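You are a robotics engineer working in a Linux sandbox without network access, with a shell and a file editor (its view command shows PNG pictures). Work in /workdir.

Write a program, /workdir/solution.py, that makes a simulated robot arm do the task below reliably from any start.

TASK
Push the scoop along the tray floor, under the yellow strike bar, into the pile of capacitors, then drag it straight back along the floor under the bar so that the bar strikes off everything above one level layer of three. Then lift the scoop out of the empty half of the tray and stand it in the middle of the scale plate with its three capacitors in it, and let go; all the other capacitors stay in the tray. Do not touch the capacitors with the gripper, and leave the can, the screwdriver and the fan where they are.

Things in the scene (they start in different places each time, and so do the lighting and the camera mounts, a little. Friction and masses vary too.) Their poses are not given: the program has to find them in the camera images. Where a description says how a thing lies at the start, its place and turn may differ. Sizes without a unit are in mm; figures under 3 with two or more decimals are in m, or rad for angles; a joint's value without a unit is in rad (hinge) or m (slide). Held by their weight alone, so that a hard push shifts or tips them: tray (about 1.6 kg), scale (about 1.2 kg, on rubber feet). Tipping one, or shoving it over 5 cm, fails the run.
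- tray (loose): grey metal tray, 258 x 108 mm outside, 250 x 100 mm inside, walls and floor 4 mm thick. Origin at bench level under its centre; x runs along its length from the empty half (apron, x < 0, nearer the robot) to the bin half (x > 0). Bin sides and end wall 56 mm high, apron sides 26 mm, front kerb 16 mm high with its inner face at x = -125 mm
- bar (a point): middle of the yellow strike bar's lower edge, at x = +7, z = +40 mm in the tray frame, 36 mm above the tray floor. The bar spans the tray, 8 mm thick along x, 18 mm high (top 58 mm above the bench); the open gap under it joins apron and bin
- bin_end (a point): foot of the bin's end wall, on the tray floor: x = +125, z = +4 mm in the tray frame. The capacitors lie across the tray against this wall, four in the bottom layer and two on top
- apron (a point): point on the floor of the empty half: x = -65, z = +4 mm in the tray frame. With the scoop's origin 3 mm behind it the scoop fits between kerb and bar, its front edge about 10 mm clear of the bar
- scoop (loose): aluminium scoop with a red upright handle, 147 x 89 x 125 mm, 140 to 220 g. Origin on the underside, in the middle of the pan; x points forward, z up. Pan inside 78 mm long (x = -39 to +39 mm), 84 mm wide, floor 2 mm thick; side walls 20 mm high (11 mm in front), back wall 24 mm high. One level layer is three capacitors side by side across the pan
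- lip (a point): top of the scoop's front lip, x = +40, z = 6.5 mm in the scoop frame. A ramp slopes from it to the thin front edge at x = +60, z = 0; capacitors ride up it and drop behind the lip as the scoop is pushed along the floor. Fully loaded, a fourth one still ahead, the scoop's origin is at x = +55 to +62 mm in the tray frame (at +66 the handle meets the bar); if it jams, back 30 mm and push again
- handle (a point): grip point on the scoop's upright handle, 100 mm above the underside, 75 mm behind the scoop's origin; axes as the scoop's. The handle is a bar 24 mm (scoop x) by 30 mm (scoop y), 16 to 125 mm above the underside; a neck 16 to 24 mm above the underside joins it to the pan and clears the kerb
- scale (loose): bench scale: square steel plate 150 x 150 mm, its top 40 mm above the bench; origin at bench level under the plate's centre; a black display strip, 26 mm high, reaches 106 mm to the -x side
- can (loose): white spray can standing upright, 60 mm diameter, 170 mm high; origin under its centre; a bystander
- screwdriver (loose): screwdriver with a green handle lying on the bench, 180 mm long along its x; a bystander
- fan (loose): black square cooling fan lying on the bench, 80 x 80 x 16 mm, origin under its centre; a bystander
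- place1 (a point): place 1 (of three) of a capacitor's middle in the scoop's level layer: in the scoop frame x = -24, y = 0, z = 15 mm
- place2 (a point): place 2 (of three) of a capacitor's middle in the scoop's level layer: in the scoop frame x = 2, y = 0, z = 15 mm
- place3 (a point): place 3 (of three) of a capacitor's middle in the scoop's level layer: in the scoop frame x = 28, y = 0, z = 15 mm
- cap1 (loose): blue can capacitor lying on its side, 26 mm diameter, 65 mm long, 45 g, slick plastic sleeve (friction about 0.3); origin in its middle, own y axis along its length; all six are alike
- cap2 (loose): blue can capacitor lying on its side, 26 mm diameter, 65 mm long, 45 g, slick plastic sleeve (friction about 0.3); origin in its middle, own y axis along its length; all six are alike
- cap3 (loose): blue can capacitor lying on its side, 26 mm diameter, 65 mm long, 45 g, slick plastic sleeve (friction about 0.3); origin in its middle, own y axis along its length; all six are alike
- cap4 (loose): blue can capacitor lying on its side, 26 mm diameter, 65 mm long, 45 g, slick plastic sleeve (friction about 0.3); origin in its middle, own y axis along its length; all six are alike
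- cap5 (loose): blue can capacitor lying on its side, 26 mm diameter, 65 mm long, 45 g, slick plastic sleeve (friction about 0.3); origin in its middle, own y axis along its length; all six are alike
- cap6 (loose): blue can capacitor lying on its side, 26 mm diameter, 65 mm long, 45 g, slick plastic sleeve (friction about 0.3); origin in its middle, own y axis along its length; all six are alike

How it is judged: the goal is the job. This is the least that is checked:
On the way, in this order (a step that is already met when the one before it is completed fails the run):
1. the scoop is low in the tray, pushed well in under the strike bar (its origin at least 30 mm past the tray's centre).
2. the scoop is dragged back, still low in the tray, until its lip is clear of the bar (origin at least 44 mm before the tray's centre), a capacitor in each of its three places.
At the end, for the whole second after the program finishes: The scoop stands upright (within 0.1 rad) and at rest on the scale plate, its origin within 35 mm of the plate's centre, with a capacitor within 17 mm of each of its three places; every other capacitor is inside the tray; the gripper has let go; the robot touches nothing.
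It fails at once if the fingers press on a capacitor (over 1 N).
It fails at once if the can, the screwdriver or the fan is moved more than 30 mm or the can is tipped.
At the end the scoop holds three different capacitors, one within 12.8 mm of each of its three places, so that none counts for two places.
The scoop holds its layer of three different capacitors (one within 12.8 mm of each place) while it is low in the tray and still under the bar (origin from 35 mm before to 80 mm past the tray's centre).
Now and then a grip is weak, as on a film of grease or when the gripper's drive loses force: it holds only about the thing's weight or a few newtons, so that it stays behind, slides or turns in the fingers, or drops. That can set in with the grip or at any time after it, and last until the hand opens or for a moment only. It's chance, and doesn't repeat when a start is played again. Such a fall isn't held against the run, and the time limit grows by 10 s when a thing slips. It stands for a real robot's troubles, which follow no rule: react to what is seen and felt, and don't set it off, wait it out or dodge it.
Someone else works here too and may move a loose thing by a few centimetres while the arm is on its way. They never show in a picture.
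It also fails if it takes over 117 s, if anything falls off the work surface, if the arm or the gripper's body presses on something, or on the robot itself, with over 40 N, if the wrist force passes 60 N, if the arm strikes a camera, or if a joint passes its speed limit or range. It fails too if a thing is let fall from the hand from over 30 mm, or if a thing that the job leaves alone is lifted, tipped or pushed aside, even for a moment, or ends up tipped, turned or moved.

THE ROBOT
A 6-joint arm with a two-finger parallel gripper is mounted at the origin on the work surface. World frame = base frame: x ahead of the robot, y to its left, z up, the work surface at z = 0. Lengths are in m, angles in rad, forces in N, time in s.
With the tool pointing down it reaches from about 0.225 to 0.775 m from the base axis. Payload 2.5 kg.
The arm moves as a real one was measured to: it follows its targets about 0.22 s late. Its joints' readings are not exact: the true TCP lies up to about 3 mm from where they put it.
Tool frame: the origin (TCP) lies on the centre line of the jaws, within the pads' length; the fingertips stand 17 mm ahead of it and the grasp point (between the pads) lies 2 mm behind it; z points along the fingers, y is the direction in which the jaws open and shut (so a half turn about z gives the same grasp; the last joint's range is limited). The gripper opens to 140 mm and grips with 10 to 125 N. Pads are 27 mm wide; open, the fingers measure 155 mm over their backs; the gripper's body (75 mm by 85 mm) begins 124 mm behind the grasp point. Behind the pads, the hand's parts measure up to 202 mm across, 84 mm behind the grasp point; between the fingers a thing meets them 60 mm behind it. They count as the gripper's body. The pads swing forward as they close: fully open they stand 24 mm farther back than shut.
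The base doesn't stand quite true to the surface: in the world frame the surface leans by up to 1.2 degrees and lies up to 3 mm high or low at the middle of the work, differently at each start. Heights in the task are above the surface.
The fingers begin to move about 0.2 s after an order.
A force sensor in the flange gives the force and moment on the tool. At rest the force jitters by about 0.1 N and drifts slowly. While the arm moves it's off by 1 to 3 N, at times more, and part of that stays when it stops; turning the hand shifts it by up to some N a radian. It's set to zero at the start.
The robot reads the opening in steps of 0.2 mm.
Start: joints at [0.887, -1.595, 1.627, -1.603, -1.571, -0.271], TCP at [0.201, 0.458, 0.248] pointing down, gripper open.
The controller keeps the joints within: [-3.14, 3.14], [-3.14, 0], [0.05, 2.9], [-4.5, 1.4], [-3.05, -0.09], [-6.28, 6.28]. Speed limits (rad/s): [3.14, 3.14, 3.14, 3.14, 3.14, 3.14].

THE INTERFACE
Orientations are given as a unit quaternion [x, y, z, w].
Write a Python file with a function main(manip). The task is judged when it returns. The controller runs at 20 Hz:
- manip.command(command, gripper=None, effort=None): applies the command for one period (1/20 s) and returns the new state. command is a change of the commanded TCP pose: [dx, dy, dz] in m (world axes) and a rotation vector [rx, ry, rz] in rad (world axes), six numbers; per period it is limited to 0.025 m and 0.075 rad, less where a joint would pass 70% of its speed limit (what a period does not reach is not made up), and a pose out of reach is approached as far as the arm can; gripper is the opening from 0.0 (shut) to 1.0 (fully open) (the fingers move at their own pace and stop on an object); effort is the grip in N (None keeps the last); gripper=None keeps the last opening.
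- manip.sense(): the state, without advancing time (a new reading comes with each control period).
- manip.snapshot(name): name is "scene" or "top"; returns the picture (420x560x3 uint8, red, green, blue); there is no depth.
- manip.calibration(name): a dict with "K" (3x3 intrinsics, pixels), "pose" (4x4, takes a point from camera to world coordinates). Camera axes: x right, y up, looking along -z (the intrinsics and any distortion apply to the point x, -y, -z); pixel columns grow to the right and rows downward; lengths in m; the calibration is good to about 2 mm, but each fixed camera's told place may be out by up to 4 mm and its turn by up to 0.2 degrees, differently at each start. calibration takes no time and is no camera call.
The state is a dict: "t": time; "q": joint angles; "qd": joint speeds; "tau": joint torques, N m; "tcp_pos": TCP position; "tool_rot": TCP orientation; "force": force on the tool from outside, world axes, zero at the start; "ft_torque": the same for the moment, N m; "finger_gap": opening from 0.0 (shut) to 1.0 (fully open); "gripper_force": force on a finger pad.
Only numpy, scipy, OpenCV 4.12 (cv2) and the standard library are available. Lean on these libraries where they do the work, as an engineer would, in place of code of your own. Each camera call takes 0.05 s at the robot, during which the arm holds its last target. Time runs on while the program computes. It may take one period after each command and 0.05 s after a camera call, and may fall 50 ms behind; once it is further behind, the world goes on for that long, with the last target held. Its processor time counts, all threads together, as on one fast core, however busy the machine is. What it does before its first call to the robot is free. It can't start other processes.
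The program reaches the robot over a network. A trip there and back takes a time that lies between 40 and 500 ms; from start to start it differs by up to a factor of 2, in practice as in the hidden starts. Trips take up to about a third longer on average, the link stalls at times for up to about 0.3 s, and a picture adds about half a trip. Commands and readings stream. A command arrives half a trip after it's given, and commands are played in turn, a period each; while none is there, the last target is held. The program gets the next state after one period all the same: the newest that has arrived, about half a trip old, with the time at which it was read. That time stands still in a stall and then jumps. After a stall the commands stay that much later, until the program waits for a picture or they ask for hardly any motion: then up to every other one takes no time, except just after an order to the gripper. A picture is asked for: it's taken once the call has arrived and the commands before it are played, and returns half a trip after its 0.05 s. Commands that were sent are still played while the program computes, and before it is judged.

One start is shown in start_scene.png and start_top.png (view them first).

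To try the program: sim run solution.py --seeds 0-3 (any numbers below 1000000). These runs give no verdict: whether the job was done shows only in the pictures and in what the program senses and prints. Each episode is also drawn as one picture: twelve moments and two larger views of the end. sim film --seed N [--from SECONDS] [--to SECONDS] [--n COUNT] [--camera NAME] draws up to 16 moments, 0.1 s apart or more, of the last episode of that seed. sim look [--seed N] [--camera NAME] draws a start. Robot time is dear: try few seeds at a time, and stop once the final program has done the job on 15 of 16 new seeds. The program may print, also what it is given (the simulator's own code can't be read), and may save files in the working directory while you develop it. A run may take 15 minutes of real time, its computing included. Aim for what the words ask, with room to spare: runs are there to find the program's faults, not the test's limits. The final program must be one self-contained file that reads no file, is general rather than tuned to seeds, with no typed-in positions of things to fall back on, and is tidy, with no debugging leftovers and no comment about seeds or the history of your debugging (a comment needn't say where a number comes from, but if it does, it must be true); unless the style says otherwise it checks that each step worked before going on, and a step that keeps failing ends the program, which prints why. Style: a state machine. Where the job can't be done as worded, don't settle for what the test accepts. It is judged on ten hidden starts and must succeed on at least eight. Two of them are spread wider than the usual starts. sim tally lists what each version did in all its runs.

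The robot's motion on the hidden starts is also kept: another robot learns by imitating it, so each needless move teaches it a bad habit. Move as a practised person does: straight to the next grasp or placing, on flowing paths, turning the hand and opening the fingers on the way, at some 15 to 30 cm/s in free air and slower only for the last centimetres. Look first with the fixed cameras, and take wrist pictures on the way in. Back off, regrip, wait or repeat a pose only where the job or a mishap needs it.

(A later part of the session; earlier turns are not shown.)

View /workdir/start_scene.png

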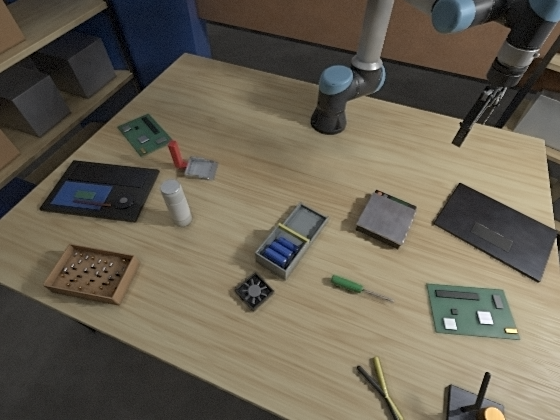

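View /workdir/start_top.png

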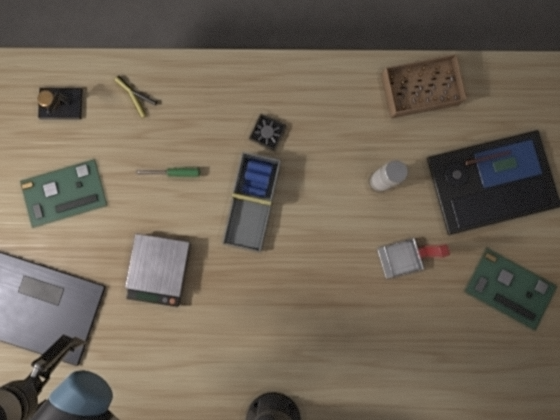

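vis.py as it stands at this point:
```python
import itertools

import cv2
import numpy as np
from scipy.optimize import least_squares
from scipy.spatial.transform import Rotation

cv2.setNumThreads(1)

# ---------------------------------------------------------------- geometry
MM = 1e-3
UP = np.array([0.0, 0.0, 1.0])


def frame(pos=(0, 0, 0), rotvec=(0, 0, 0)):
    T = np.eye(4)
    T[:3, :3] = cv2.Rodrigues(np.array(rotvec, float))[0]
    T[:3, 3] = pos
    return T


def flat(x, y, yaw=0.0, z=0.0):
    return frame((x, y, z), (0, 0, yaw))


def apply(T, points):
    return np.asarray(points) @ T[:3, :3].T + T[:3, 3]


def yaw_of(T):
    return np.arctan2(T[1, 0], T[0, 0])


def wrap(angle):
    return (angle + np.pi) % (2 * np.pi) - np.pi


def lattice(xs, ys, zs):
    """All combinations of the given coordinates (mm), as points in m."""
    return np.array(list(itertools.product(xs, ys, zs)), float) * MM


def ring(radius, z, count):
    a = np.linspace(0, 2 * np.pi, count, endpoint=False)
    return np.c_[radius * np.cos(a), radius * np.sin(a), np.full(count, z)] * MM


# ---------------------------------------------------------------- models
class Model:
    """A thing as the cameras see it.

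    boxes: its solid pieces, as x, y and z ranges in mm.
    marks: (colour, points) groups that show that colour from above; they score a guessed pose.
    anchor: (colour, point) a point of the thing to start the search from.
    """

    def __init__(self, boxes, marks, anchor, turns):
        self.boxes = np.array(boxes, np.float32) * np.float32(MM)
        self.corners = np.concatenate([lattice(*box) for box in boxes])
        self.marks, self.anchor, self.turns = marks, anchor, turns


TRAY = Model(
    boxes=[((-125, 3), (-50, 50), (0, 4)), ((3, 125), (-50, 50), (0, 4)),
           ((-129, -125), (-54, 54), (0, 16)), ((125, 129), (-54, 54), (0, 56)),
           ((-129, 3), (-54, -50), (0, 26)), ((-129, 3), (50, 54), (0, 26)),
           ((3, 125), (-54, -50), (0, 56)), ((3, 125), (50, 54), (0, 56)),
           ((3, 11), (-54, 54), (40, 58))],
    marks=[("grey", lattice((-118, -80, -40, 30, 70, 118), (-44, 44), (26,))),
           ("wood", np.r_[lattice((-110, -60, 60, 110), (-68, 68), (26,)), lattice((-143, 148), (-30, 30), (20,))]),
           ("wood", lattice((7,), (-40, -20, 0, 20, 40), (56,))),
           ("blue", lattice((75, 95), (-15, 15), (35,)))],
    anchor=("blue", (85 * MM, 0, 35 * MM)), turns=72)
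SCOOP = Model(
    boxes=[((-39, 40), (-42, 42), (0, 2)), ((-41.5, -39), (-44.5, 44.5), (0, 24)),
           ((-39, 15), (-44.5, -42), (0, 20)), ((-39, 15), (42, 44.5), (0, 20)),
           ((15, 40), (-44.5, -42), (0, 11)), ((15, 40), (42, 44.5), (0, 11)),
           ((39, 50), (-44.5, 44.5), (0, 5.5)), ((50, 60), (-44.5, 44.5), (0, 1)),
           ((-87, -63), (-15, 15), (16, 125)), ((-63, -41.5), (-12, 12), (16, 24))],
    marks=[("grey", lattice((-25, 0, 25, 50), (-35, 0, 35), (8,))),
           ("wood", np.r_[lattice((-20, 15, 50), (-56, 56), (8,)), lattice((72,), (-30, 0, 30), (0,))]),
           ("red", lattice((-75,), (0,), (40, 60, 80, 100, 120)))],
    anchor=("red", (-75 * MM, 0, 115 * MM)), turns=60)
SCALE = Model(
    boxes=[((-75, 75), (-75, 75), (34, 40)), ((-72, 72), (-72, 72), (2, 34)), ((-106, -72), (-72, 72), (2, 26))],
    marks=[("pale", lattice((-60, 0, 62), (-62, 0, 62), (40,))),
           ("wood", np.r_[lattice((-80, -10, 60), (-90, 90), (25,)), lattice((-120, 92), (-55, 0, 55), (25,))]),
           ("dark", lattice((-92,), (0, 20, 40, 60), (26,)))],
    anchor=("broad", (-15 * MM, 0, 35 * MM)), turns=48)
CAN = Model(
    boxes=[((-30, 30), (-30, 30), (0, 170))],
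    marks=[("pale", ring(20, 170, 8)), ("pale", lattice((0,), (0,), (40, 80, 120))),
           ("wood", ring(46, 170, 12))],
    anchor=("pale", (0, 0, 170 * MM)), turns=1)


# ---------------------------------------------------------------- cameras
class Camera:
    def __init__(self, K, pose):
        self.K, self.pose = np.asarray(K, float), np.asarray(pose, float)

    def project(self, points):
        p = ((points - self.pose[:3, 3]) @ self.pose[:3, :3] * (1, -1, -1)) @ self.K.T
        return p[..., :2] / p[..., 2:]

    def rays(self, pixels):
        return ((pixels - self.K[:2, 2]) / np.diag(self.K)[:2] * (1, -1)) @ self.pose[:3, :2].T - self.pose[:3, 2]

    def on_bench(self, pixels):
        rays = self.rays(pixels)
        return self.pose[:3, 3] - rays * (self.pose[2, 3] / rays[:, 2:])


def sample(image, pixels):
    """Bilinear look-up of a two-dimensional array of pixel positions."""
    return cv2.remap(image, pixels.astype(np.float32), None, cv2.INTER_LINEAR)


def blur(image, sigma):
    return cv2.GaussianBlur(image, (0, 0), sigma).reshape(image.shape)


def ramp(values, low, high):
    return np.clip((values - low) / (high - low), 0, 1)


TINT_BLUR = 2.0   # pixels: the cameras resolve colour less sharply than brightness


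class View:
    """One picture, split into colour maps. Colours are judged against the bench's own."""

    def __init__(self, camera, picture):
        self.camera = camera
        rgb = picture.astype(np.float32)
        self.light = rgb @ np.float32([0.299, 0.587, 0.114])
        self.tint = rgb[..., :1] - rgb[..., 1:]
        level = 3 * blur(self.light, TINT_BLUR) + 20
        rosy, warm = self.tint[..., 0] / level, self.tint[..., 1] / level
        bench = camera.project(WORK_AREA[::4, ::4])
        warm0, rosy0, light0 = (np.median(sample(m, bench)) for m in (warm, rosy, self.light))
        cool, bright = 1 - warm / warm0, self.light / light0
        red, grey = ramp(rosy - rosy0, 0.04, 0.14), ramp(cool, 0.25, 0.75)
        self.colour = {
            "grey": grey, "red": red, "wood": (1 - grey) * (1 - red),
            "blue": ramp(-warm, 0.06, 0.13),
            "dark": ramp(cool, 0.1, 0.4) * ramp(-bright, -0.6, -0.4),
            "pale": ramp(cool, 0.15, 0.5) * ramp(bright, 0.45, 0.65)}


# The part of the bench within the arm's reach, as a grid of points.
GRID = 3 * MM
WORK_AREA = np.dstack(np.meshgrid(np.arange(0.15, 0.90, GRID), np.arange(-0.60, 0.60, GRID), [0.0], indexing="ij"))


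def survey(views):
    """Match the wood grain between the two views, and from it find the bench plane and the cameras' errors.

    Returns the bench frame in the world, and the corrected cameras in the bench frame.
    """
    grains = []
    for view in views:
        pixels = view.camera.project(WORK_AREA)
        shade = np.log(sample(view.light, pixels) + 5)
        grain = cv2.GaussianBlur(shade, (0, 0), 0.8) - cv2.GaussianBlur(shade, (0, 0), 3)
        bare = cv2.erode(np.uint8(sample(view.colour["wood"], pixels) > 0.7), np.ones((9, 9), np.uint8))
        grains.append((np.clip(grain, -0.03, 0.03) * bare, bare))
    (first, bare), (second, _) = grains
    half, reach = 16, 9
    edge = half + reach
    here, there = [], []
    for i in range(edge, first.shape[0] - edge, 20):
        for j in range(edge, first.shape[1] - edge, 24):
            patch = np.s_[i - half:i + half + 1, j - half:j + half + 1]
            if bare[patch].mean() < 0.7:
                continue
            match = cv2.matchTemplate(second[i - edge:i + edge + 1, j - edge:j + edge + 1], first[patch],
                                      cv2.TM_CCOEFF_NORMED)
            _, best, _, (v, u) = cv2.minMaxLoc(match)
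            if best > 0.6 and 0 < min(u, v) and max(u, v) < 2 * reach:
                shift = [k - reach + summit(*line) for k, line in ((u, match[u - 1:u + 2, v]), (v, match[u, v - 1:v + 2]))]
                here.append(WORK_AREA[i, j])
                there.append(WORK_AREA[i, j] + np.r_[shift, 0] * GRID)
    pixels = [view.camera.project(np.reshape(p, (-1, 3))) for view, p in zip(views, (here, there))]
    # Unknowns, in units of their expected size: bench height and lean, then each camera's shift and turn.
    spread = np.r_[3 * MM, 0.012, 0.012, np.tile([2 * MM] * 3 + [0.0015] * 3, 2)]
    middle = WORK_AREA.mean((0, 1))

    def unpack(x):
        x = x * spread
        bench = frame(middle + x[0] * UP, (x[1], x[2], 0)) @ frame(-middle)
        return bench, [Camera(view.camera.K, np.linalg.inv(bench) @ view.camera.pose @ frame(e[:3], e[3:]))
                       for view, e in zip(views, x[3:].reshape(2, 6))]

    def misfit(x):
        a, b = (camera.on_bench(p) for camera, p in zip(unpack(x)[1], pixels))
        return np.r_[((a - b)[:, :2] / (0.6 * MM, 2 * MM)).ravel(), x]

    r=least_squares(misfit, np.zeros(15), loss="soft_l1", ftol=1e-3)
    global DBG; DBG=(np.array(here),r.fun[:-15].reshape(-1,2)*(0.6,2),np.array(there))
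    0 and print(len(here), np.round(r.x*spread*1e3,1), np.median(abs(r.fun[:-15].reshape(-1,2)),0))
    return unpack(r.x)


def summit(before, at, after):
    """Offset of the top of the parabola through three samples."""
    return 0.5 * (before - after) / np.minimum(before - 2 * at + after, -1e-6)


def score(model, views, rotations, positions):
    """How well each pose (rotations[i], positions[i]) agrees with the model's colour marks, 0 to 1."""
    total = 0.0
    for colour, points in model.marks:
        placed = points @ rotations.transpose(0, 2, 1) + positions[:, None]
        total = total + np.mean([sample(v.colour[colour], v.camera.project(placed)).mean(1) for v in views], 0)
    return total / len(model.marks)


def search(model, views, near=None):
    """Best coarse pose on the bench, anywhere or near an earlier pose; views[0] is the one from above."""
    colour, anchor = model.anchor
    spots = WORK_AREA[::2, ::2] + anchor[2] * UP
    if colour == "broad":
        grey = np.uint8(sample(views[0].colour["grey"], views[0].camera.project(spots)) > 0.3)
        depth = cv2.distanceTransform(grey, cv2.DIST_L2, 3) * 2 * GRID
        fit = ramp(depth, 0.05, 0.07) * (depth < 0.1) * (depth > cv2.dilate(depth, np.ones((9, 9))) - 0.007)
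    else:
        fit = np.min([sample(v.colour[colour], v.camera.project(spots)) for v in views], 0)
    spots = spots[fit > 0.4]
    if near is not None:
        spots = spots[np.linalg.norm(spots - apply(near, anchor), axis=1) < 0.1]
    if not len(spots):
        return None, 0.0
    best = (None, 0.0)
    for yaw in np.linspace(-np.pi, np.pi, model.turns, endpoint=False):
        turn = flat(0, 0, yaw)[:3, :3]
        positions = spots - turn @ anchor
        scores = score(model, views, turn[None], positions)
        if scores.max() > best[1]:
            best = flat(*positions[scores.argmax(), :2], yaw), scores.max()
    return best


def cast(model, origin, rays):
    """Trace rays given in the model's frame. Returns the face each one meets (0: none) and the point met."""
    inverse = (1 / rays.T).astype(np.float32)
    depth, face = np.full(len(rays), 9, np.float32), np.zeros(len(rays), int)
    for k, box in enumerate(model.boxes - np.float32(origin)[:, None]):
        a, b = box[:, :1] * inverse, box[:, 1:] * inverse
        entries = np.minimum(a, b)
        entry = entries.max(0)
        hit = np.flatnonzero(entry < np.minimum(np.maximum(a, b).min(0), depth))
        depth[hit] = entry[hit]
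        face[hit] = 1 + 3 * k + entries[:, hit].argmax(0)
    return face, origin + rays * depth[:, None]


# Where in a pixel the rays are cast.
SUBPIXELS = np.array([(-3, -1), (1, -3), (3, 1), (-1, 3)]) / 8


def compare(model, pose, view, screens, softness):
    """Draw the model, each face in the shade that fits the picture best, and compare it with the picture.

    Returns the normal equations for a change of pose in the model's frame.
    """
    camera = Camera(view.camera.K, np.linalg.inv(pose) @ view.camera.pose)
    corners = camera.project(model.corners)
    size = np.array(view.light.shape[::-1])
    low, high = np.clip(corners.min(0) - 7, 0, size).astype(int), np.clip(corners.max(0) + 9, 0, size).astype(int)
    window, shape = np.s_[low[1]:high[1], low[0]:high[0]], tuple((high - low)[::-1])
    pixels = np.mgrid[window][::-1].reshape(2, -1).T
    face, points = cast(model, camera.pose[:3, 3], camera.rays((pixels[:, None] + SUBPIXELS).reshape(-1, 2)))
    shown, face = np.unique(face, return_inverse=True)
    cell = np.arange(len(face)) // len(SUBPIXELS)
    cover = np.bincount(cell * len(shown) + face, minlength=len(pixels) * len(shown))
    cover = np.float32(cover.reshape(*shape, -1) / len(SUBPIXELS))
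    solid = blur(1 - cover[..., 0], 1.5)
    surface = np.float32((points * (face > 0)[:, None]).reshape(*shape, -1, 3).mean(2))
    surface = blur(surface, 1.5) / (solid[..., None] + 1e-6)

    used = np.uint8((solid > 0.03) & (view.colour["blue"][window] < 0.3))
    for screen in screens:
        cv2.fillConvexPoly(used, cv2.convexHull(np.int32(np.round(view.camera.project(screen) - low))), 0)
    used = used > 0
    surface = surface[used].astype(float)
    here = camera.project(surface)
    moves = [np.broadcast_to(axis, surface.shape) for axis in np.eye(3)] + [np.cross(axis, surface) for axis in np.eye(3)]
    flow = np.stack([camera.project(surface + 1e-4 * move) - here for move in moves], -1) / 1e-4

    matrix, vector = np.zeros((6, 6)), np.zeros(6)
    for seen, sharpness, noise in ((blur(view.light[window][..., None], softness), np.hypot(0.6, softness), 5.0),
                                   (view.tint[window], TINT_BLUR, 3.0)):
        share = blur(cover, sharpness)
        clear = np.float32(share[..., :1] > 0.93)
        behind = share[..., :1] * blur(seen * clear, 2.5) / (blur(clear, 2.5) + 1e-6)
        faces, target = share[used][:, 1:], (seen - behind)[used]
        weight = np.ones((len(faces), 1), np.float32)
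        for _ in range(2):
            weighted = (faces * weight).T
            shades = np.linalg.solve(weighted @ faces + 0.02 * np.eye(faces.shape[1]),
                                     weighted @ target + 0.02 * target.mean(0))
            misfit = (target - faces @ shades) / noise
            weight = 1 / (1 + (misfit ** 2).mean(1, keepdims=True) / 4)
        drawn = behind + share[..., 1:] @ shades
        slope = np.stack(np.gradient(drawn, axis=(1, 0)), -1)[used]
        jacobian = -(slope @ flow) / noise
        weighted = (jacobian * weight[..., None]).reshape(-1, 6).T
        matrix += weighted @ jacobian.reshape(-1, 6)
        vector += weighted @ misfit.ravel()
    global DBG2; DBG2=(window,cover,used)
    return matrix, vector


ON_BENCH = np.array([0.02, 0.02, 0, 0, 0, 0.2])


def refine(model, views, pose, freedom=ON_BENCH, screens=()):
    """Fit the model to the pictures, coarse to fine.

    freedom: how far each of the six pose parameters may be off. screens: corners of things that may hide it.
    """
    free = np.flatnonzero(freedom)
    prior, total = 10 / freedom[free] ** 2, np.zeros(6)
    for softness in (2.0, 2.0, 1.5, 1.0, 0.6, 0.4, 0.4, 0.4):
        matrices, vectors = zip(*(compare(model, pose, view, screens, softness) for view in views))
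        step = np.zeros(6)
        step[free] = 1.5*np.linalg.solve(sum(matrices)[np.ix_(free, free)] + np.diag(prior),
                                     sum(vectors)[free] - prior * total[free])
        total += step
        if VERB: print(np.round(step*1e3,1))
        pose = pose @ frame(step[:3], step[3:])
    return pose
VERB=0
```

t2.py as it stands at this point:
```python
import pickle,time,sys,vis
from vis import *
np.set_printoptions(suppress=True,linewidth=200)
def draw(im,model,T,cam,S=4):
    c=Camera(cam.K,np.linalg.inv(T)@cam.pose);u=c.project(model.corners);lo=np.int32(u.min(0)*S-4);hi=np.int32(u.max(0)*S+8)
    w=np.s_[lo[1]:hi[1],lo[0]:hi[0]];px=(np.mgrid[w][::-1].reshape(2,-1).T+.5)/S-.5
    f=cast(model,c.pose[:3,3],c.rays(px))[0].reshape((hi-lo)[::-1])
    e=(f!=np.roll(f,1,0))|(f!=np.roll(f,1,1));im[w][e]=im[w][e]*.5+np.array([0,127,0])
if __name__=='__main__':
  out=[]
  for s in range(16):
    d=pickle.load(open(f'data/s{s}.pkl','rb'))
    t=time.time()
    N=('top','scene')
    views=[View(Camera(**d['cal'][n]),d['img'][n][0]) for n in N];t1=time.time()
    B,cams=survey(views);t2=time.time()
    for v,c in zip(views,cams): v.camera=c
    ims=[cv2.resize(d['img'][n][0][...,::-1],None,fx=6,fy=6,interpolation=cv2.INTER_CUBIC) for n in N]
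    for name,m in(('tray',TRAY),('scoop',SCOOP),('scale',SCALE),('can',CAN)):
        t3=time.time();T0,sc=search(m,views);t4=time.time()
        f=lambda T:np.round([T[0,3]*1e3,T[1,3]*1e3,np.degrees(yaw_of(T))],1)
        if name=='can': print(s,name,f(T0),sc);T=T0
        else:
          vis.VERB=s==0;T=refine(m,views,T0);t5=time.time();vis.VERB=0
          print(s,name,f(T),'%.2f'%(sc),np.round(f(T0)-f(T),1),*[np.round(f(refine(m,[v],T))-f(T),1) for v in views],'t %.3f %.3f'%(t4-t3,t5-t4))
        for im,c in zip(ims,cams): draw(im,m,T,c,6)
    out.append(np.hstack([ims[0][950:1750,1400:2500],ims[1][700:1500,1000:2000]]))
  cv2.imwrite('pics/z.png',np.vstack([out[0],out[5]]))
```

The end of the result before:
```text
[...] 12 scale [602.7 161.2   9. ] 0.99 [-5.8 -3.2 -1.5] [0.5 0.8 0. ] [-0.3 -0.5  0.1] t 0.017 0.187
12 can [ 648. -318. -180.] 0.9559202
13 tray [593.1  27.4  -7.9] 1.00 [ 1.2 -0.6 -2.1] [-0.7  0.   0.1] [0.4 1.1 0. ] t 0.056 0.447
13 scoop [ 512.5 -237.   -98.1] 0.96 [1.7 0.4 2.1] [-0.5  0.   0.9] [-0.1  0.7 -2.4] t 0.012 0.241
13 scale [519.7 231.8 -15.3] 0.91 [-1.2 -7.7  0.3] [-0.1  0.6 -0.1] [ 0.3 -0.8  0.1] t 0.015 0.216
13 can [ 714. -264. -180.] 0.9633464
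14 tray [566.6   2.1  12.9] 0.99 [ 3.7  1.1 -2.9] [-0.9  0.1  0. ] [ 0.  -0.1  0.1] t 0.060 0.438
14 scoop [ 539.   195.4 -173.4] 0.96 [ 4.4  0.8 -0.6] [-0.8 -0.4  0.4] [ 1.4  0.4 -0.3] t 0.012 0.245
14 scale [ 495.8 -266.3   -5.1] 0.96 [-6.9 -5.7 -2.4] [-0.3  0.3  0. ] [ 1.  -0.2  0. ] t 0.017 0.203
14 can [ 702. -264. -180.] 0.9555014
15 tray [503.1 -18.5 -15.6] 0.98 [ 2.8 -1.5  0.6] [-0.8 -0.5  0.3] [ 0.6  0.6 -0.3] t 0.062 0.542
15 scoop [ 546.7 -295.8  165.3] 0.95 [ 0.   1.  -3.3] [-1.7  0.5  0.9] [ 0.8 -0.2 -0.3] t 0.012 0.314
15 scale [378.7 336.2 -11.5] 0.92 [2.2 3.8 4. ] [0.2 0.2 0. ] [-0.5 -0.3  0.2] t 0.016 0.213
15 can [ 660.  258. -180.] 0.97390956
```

```bash
cd /workdir; python3 - <<'E'
s=open('vis.py').read()
s=s.replace("inverse = (1 / rays.T).astype(np.float32)","inverse = 1 / np.ascontiguousarray(rays.T, np.float32)")
s=s.replace("""            shades = np.linalg.solve(weighted @ faces + 0.02 * np.eye(faces.shape[1]),
                                     weighted @ target + 0.02 * target.mean(0))
""","""            shading = np.linalg.inv(weighted @ faces + 0.02 * np.eye(faces.shape[1], dtype=np.float32))
            shades = shading @ (weighted @ target + 0.02 * target.mean(0))
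""")
s=s.replace("""        jacobian = -(slope @ flow) / noise
""","""        jacobian = -(slope @ flow).reshape(len(faces), -1) / noise
        jacobian = (jacobian - faces @ (shading @ (weighted @ jacobian))).reshape(len(faces), -1, 6)
""")
s=s.replace("""    flow = np.stack([camera.project(surface + 1e-4 * move) - here for move in moves], -1) / 1e-4""","""    flow = np.float32(np.stack([camera.project(surface + 1e-4 * move) - here for move in moves], -1) / 1e-4)""")
s=s.replace("""    shown, face = np.unique(face, return_inverse=True)
""","""    shown = np.bincount(np.r_[0, face]) > 0
    face, count = (np.cumsum(shown) - 1)[face], shown.sum()
""").replace("len(shown)","count")
s=s.replace("(2.0, 2.0, 1.5, 1.0, 0.6, 0.4, 0.4, 0.4)","(1.5, 1.0, 0.6, 0.4, 0.4, 0.4,.4,.4)")
open('vis.py','w').write(s)
E
sed -i 's/range(16)/range(6)/;s/vis.VERB=s==0/vis.VERB=s<2 and name!="scale"/' t2.py; OMP_NUM_THREADS=1 python3 t2.py;  OMP_NUM_THREADS=1 python3 -m cProfile -s tottime t2.py | grep -A16 tottime
```

View /workdir/pics/z.png

```text
[ -0.2  -0.7   0.    0.    0.  -21.2]
[-0.5  0.3  0.   0.   0.  -4.6]
[-0.3  0.5  0.   0.   0.  -2.5]
[-0.3  0.4  0.   0.   0.  -3. ]
[-0.   0.2  0.   0.   0.  -2.1]
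[-0.1  0.1  0.   0.   0.  -0.3]
[-0.  -0.   0.   0.   0.   0.3]
[ 0.   0.   0.   0.   0.  -0.4]
0 tray [552.8 -96.7 -16.9] 0.97 [ 1.1 -1.3  1.9] [-0.6 -1.8  0.4] [ 0.1 -0.1  0. ] t 0.057 0.150
[  2.3  -1.1   0.    0.    0.  -75.3]
[  1.2   1.1   0.    0.    0.  -33.9]
[0.1 1.3 0.  0.  0.  2.2]
[ 0.2  1.7  0.   0.   0.  13.6]
[0.2 0.3 0.  0.  0.  0.9]
[-0.  -0.   0.   0.   0.   0.9]
[0.  0.  0.  0.  0.  0.2]
[ 0. -0.  0.  0.  0. -0.]
0 scoop [ 432.3 -349.4  -17.2] 0.99 [-4.9 -2.2  5.2] [-0.8  0.1 -1.1] [1.6 0.2 0.5] t 0.014 0.073
0 scale [589.1 219.1  -6.5] 0.87 [-4.1 -3.1  6.5] [-0.4  1.2  0.2] [ 1.6 -1.2  0. ] t 0.016 0.094
0 can [ 702.  330. -180.] 0.91851836
[-2.3 -0.2  0.   0.   0.   7.3]
[-1.2  0.1  0.   0.   0.  -0.7]
[-0.3  0.   0.   0.   0.  -0.5]
[-0.1  0.   0.   0.   0.   0.8]
[ 0.  -0.   0.   0.   0.   0.1]
[ 0. -0.  0.  0.  0. -0.]
[-0.   0.   0.   0.   0.   0.1]
[ 0.  -0.   0.   0.   0.  -0.2]
1 tray [502.1  90.9  15.4] 1.00 [ 3.8  1.1 -0.4] [0. 0. 0.] [-0.1 -0.2  0. ] t 0.064 0.108
[ -0.6  -0.1   0.    0.    0.  105.9]
[-0.1 -0.6  0.   0.   0.  21.9]
[ 0.1 -0.1  0.   0.   0.  -1.3]
[0. 0. 0. 0. 0. 0.]
[ 0.  -0.   0.   0.   0.   0.5]
[ 0.  -0.   0.   0.   0.   0.1]
[ 0.  -0.   0.   0.   0.   0.2]
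[-0.  -0.   0.   0.   0.   0.2]
1 scoop [559.8 389.  -16.7] 1.00 [ 0.7  0.5 -7.3] [-0.6 -0.1 -0.4] [2.1 0.2 0.7] t 0.013 0.089
1 scale [ 455.7 -374.8   14.6] 0.99 [-3.2 -5.3  0.4] [ 0.  -0.1  0. ] [0.3 0.2 0.1] t 0.016 0.085
1 can [ 744. -294. -180.] 0.9006696
2 tray [493.1   3.7 -14. ] 0.97 [ 0.8  0.3 -1. ] [-0.6 -1.6  0.2] [0.6 0.4 0.1] t 0.057 0.110
2 scoop [ 494.8 -323.6  -82.7] 0.97 [-1.  -3.  -1.3] [-0.5 -0.3 -0.2] [ 0.8  0.8 -0.5] t 0.012 0.056
2 scale [358.2 335.4  -3.2] 0.95 [-1.2 -5.4  3.2] [0.2 1.2 0.1] [-0.4 -1.2  0.2] t 0.017 0.078
2 can [ 696.  300. -180.] 0.91982454
3 tray [531.9 -10.5   3. ] 0.97 [ 1.1 -1.5 -3. ] [0.  0.3 0. ] [ 0.  -0.7  0. ] t 0.064 0.105
3 scoop [ 476.3  198.9 -134.3] 0.96 [1.5 3.4 2.3] [-0.4  0.2 -0.2] [ 1.4  0.4 -0.3] t 0.012 0.073
3 scale [ 574.  -191.4    4.9] 0.98 [ 4.9 -4.6  2.6] [-0.2  0.2 -0.1] [ 1.3 -0.1  0. ] t 0.015 0.087
3 can [ 678.  294. -180.] 0.9104957
4 tray [584.1  49.7 -13.6] 0.98 [-0.2 -3.7 -1.4] [-0.6  0.1 -0.1] [ 1.2  3.1 -1.1] t 0.056 0.126
4 scoop [557.4 203.3 -26.8] 0.99 [-0.4 -0.8 -3.2] [-0.4 -0.1  0.1] [2.5 1.8 1.1] t 0.013 0.082
4 scale [ 497.  -155.2   14.8] 0.96 [-2.5  3.1  0.2] [-0.3 -0.1  0.1] [ 0.9  0.2 -0.1] t 0.016 0.082
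4 can [ 684. -276. -180.] 0.9567296
5 tray [504.3  11.3  -7.2] 0.99 [ 0.  -2.5 -2.8] [-0.4 -1.  -0.2] [0.5 0.7 0.1] t 0.063 0.108
5 scoop [ 475.  -168.    11.2] 1.00 [-5.6 -2.4  0.8] [-0.3 -0.3  0.1] [ 2.3  1.  -0.1] t 0.015 0.073
5 scale [468.8 307.8  -6.2] 0.99 [-3.9  2.2 -1.3] [-0.5  0.3  0. ] [ 0.7 -0.4  0.2] t 0.016 0.079
5 can [ 726. -306. -180.] 0.9128363
   ncalls  tottime  percall  cumtime  percall filename:lineno(function)
      576    0.983    0.002    3.176    0.006 vis.py:262(compare)
    12114    0.581    0.000    0.581    0.000 vis.py:102(project)
      624    0.573    0.001    0.812    0.001 vis.py:244(cast)
    30218    0.479    0.000    0.479    0.000 {method 'reduce' of 'numpy.ufunc' objects}
     5220    0.334    0.000    0.334    0.000 {GaussianBlur}
     2456    0.320    0.000    0.331    0.000 vis.py:106(rays)
      578    0.146    0.000    0.146    0.000 {matchTemplate}
       12    0.094    0.008    0.094    0.008 {resize}
     7482    0.092    0.000    0.092    0.000 {remap}
        1    0.083    0.083    0.083    0.083 {imwrite}
    17196    0.067    0.000    0.487    0.000 _methods.py:117(_mean)
     1086    0.058    0.000    0.505    0.000 vis.py:210(score)
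     4772    0.055    0.000    0.094    0.000 _linalg.py:557(inv)
     1152    0.055    0.000    0.074    0.000 _function_base_impl.py:994(gradient)
     4674    0.046    0.000    0.046    0.000 {method 'argmax' of 'numpy.ndarray' objects}
       48    0.044    0.001    0.395    0.008 t2.py:4(draw)
```

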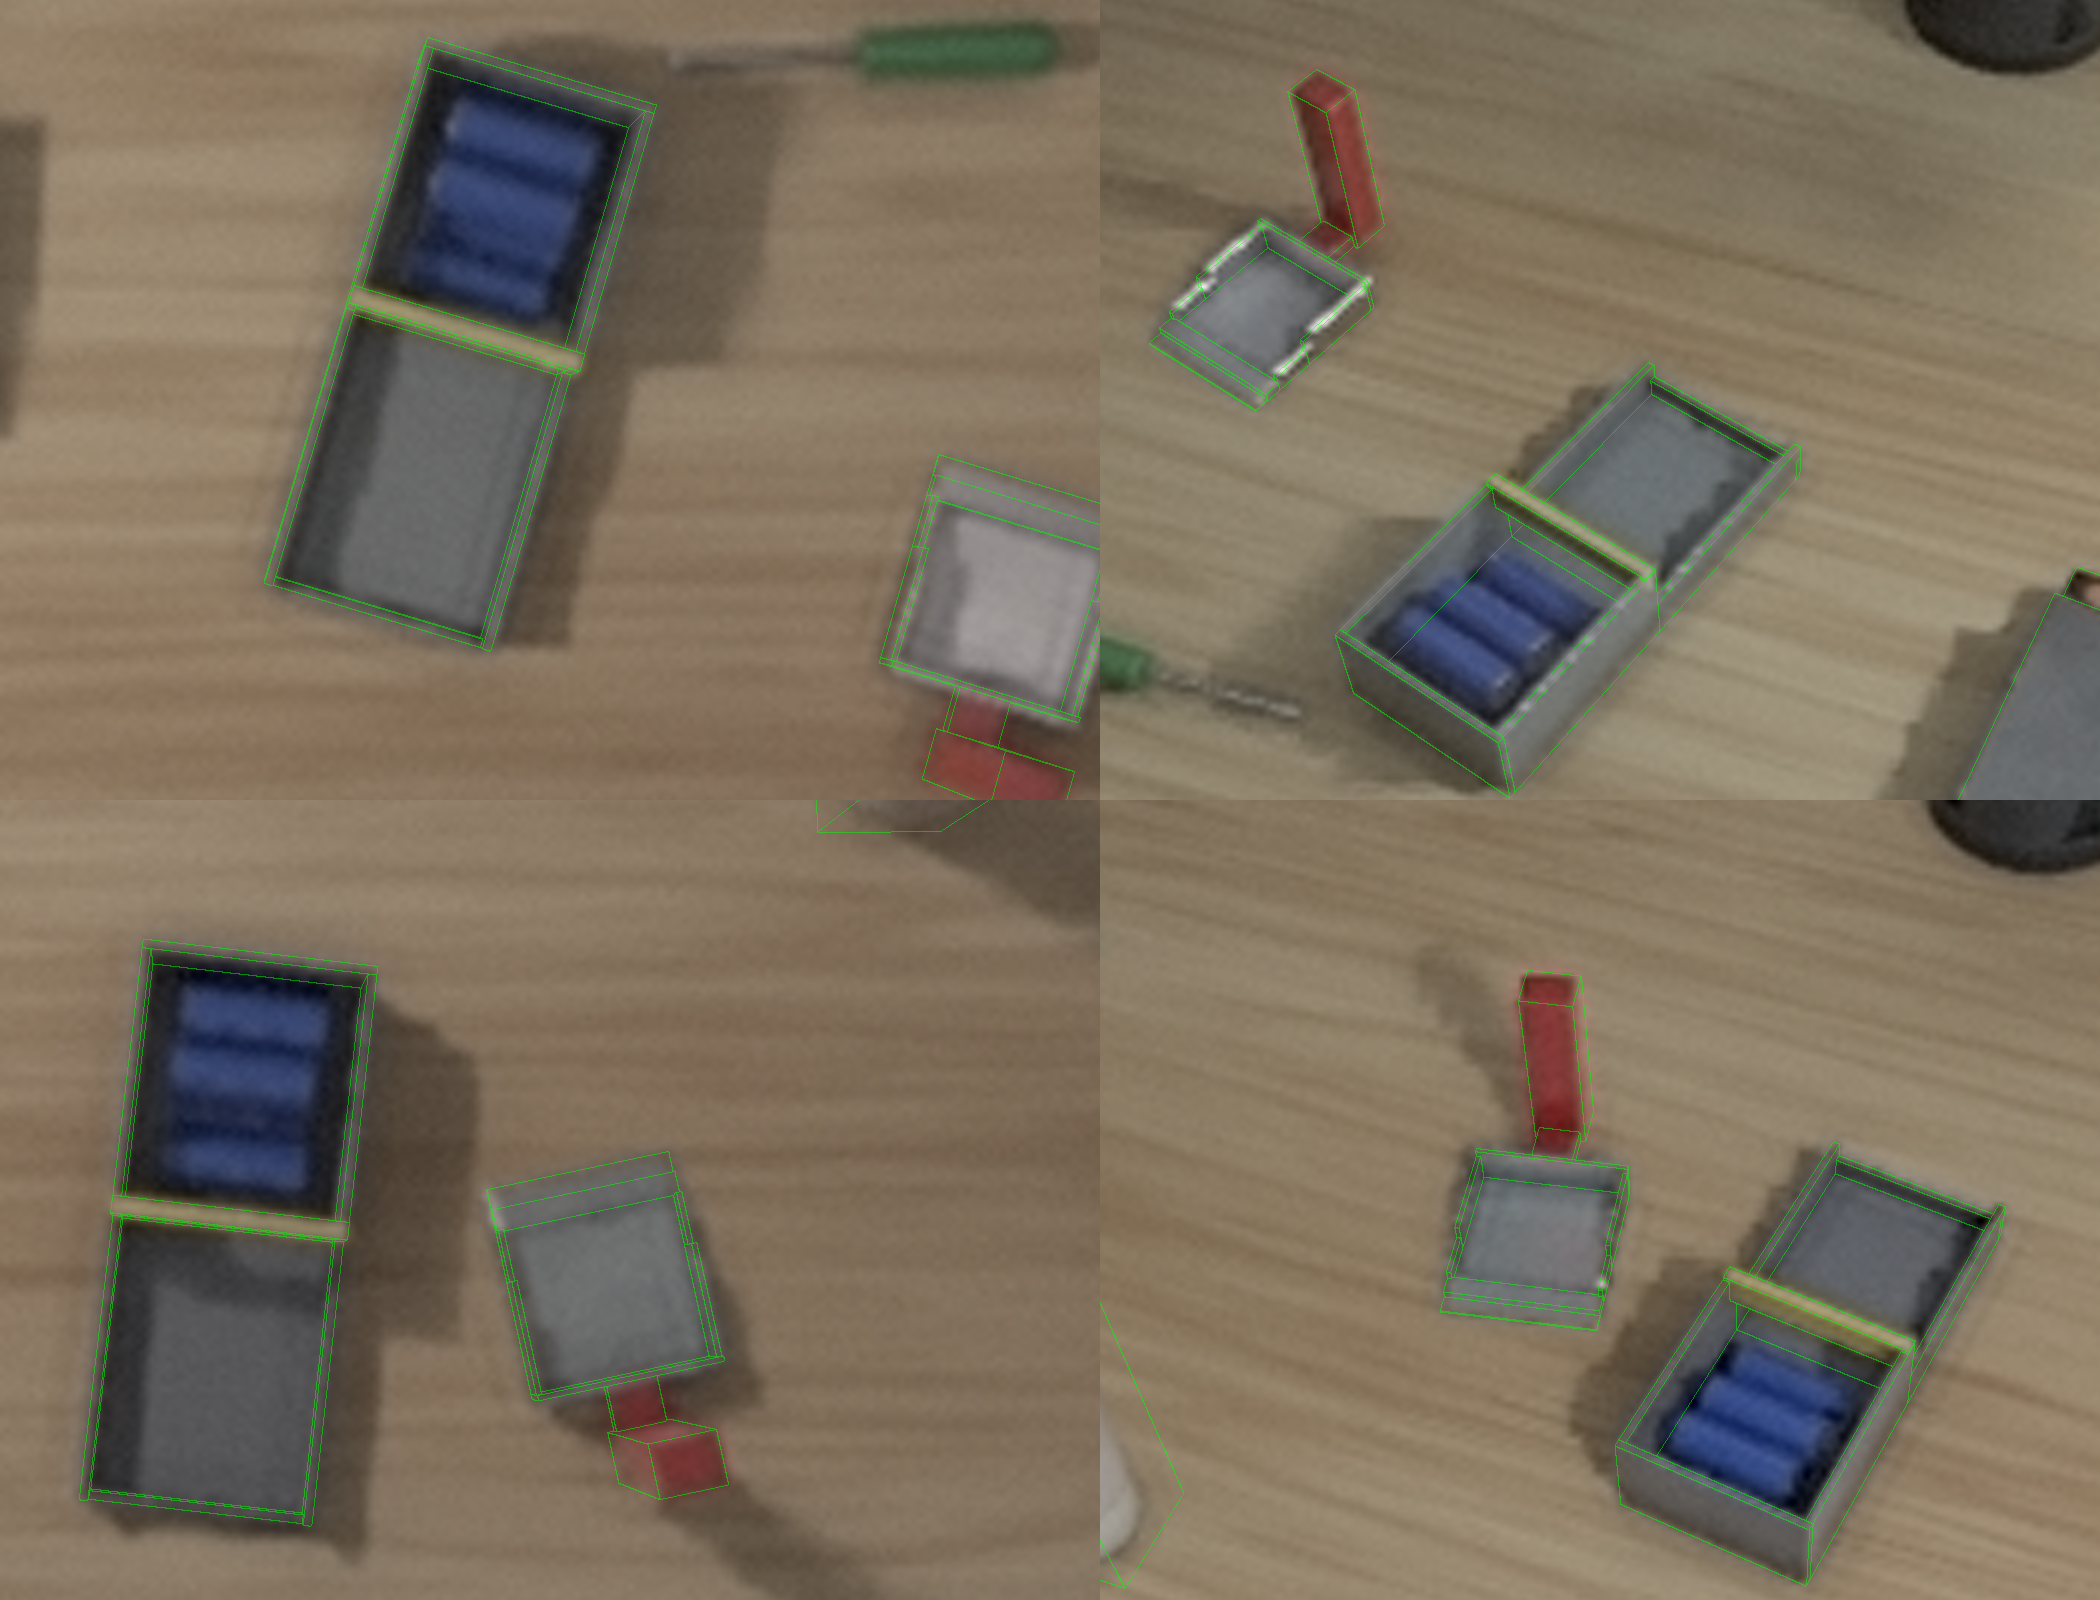

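```bash
cd /workdir; python3 - <<'E'
s=open('vis.py').read()
s=s.replace("((-125, 3), (-50, 50), (0, 4)), ((3, 125), (-50, 50), (0, 4)),","((-125, 125), (-50, 50), (0, 4)),")
s=s.replace("face[hit] = 1 + 3 * k + entries[:, hit].argmax(0)","face[hit] = 3 + 3 * k - entries[:, hit].argmax(0)")
s=s.replace("np.bincount(np.r_[0, face])","np.bincount(np.r_[0, 1, face])")
s=s.replace("""        clear = np.float32(share[..., :1] > 0.93)
        behind = share[..., :1] * blur(seen * clear, 2.5) / (blur(clear, 2.5) + 1e-6)
        faces, target = share[used][:, 1:], (seen - behind)[used]
""","""        behind = 0
        for broad in (share[..., :1], share[..., 1:2]):
            clear = broad ** 16
            behind = behind + broad * blur(seen * clear, 2.5) / (blur(clear, 2.5) + 1e-20)
        faces, target = share[used][:, 2:], (seen - behind)[used]
""").replace("share[..., 1:] @ shades","share[..., 2:] @ shades")
open('vis.py','w').write(s)
E
sed -i 's/range(6)/range(16)/;s/vis.VERB=s<2 and name!="scale"/vis.VERB=0/' t2.py; OMP_NUM_THREADS=1 python3 t2.py | grep -v can | sort -k2,2 -s
```

```text
0 scale [589.2 219.2  -6.5] 0.87 [-4.2 -3.2  6.5] [-0.3  1.2  0.1] [ 1.2 -1.2  0.1] t 0.014 0.083
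1 scale [ 455.8 -374.9   14.6] 0.99 [-3.3 -5.2  0.4] [ 0.  -0.2  0. ] [ 0.1  0.3 -0.1] t 0.013 0.074
2 scale [358.1 335.5  -3.3] 0.95 [-1.1 -5.5  3.3] [0.2 1.2 0.1] [-0.3 -1.3  0.3] t 0.015 0.072
3 scale [ 574.3 -191.6    4.7] 0.98 [ 4.6 -4.4  2.8] [-0.2  0.3  0. ] [ 1.  -0.2  0. ] t 0.012 0.073
4 scale [ 497.4 -155.4   14.8] 0.96 [-2.9  3.3  0.2] [-0.2  0.   0. ] [ 0.5  0.2 -0.1] t 0.013 0.071
5 scale [468.8 308.   -6.1] 0.99 [-3.9  2.  -1.4] [-0.3  0.3  0.1] [ 0.5 -0.2  0. ] t 0.013 0.074
6 scale [ 397.4 -311.4    1.5] 0.84 [-4.4 -0.6 -1.5] [-0.2  0.8 -0.1] [ 1.8 -0.3  0.2] t 0.012 0.064
7 scale [535.8 306.8 -10.1] 0.86 [-5.3  1.3 -4.9] [-0.4  1.   0.1] [ 1.2 -0.8 -0.1] t 0.013 0.078
8 scale [539.8 262.7  -4.7] 0.81 [-8.9 -0.7 -2.8] [0.1 1.2 0.1] [ 0.  -1.2  0.3] t 0.012 0.074
9 scale [ 401.  -372.7  -15. ] 0.97 [-2.5 -3.2  0. ] [0.  0.6 0.1] [ 0.9 -0.6  0.1] t 0.013 0.076
10 scale [ 590.8 -248.5  -11.8] 0.95 [-0.3 -7.4 -3.2] [-0.3  0.8  0. ] [ 0.2 -0.9  0. ] t 0.012 0.078
11 scale [ 579.3 -344.5   -5. ] 1.00 [-6.4 -5.5 -2.5] [-0.9  0.7 -0.1] [ 1.1 -0.5  0.2] t 0.013 0.076
12 scale [602.8 161.3   9. ] 0.99 [-5.9 -3.3 -1.5] [0.5 0.7 0. ] [-0.3 -0.6  0.2] t 0.015 0.075
13 scale [519.5 231.8 -15.4] 0.91 [-1.  -7.7  0.4] [-0.2  0.3  0. ] [ 0.4 -0.4  0.1] t 0.012 0.081
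14 scale [ 496.  -266.2   -5.2] 0.96 [-7.1 -5.8 -2.3] [-0.3  0.1  0. ] [ 0.9 -0.1  0. ] t 0.013 0.074
15 scale [378.3 336.4 -11.4] 0.92 [2.6 3.6 3.9] [0.2 0.4 0. ] [-0.1 -0.4  0.1] t 0.013 0.078
0 scoop [ 432.2 -349.2  -17.2] 0.99 [-4.8 -2.4  5.2] [-0.9  0.2 -1. ] [1.6 0.1 0.8] t 0.013 0.066
1 scoop [559.8 389.  -16.6] 1.00 [ 0.7  0.5 -7.4] [-0.5 -0.1 -0.4] [2.  0.1 0.6] t 0.011 0.076
2 scoop [ 494.7 -323.5  -82.8] 0.97 [-0.9 -3.1 -1.2] [-0.6 -0.2 -0.2] [ 1.   0.6 -0.4] t 0.010 0.052
3 scoop [ 476.5  199.4 -134.6] 0.96 [1.3 2.9 2.6] [-0.3 -0.1  0.1] [ 1.3  0.2 -0.2] t 0.010 0.065
4 scoop [557.8 204.3 -26.1] 0.99 [-0.8 -1.8 -3.9] [-0.7 -0.8 -0.4] [1.9 0.7 0.3] t 0.010 0.072
5 scoop [ 474.7 -168.    11.2] 1.00 [-5.3 -2.4  0.8] [-0.3  0.   0.2] [ 2.8  1.1 -0.1] t 0.012 0.058
6 scoop [368.4 223.6 126.5] 0.96 [-4.5  5.1 -0.5] [-0.7  0.7  0.1] [ 2.4 -1.7  0.3] t 0.009 0.053
7 scoop [ 401.9 -361.8  104.4] 0.99 [-3.5 -8.8 -2.4] [-0.5  0.9  0. ] [ 1.1 -1.2  0.3] t 0.011 0.063
8 scoop [ 388.2 -258.8 -150. ] 0.91 [-3.2 -0.7  0. ] [-0.4  0.7  0.1] [1.3 0.4 0.1] t 0.010 0.048
9 scoop [609.  198.   96.2] 0.98 [ 1.2 -3.4 -0.2] [-0.4 -0.5 -0.4] [0.3 0.5 1.3] t 0.010 0.059
10 scoop [571.1 352.  -14.6] 0.90 [-1.8  2.8 -3.4] [-0.3  0.  -0.3] [0.1 0.  0.2] t 0.009 0.071
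11 scoop [541. 306. -61.] 0.92 [-6.5  3.5 -5. ] [-1.6  0.2 -1. ] [ 1.9 -0.3  0.9] t 0.010 0.073
12 scoop [ 517.6 -204.9  121.9] 0.98 [-3.1 -6.1 -1.9] [-0.6 -0.4  0.4] [ 1.4  0.9 -1. ] t 0.010 0.063
13 scoop [ 511.7 -237.3  -98.6] 0.96 [2.5 0.7 2.6] [-0.5  0.1  0.9] [ 0.5  1.3 -2.2] t 0.010 0.052
14 scoop [ 538.8  194.9 -173.2] 0.96 [ 4.6  1.3 -0.8] [-0.6  0.1  0.1] [ 1.7  0.1 -0.3] t 0.010 0.053
15 scoop [ 547.1 -295.4  165.2] 0.95 [-0.4  0.6 -3.2] [-1.6  1.   0.3] [ 0.5 -0.6 -0.3] t 0.011 0.064
0 tray [552.7 -96.7 -16.9] 0.97 [ 1.2 -1.3  1.9] [0.3 0.4 0.1] [-0.2 -0.3 -0.1] t 0.050 0.114
1 tray [502.7  91.   15.4] 1.00 [ 3.2  1.  -0.4] [ 0.2 -0.2  0. ] [0.  0.3 0. ] t 0.055 0.095
2 tray [493.4   4.1 -14. ] 0.97 [ 0.5 -0.1 -1. ] [0.  0.6 0. ] [ 0.1 -0.1  0. ] t 0.053 0.101
3 tray [532.3  -9.6   2.9] 0.97 [ 0.7 -2.4 -2.9] [0.4 0.7 0. ] [-0.3  0.5 -0.1] t 0.053 0.084
4 tray [583.6  49.1 -14.1] 0.98 [ 0.3 -3.1 -0.9] [0.3 1.  0.1] [-0.7 -1.7 -0.5] t 0.048 0.108
5 tray [504.6  11.3  -7.4] 0.99 [-0.3 -2.5 -2.6] [-0.2 -0.2  0. ] [0.3 0.8 0.1] t 0.053 0.094
6 tray [552.6  -8.6  -4.1] 0.99 [-1.3 -2.  -0.9] [ 0.  -0.1  0.1] [ 0.1  0.2 -0.1] t 0.041 0.089
7 tray [488.7  32.5  -9.3] 0.97 [ 3.6  0.3 -0.7] [ 0.  -0.3  0. ] [-0.1  0.3 -0.2] t 0.044 0.092
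8 tray [511.8 -45.1   9.8] 0.97 [4.5 0.3 0.2] [0.  0.4 0. ] [ 0.2 -2.5  0. ] t 0.042 0.082
9 tray [ 475.6 -109.8    9.5] 1.00 [ 4.7 -1.   0.5] [-0.2 -0.1 -0.2] [ 0.4 -0.1  0.3] t 0.049 0.089
10 tray [527.   53.9 -12. ] 0.96 [ 2.9 -1.9 -3. ] [0.1 0.1 0.1] [ 0.3  1.6 -0.3] t 0.046 0.104
11 tray [549.8  28.6   5.5] 0.99 [ 1.5  0.  -0.5] [-0.1 -0.3 -0.2] [0.2 0.1 0.2] t 0.051 0.087
12 tray [519.  -27.9 -11.2] 0.98 [ 3.3 -5.3  1.2] [-0.3  0.8 -0.1] [ 0.3 -0.4  0.1] t 0.048 0.101
13 tray [593.   26.2  -8.1] 1.00 [ 1.3  0.6 -1.9] [0.  1.1 0. ] [-0.4 -2.6  0.2] t 0.048 0.098
14 tray [566.3   2.7  12.8] 0.99 [ 4.   0.5 -2.8] [-0.4  0.6 -0.2] [ 0.2 -0.4  0.2] t 0.050 0.093
15 tray [503.3 -18.  -15.8] 0.98 [ 2.6 -2.   0.8] [0.  1.  0.2] [ 0.2 -0.2 -0.2] t 0.051 0.106
```

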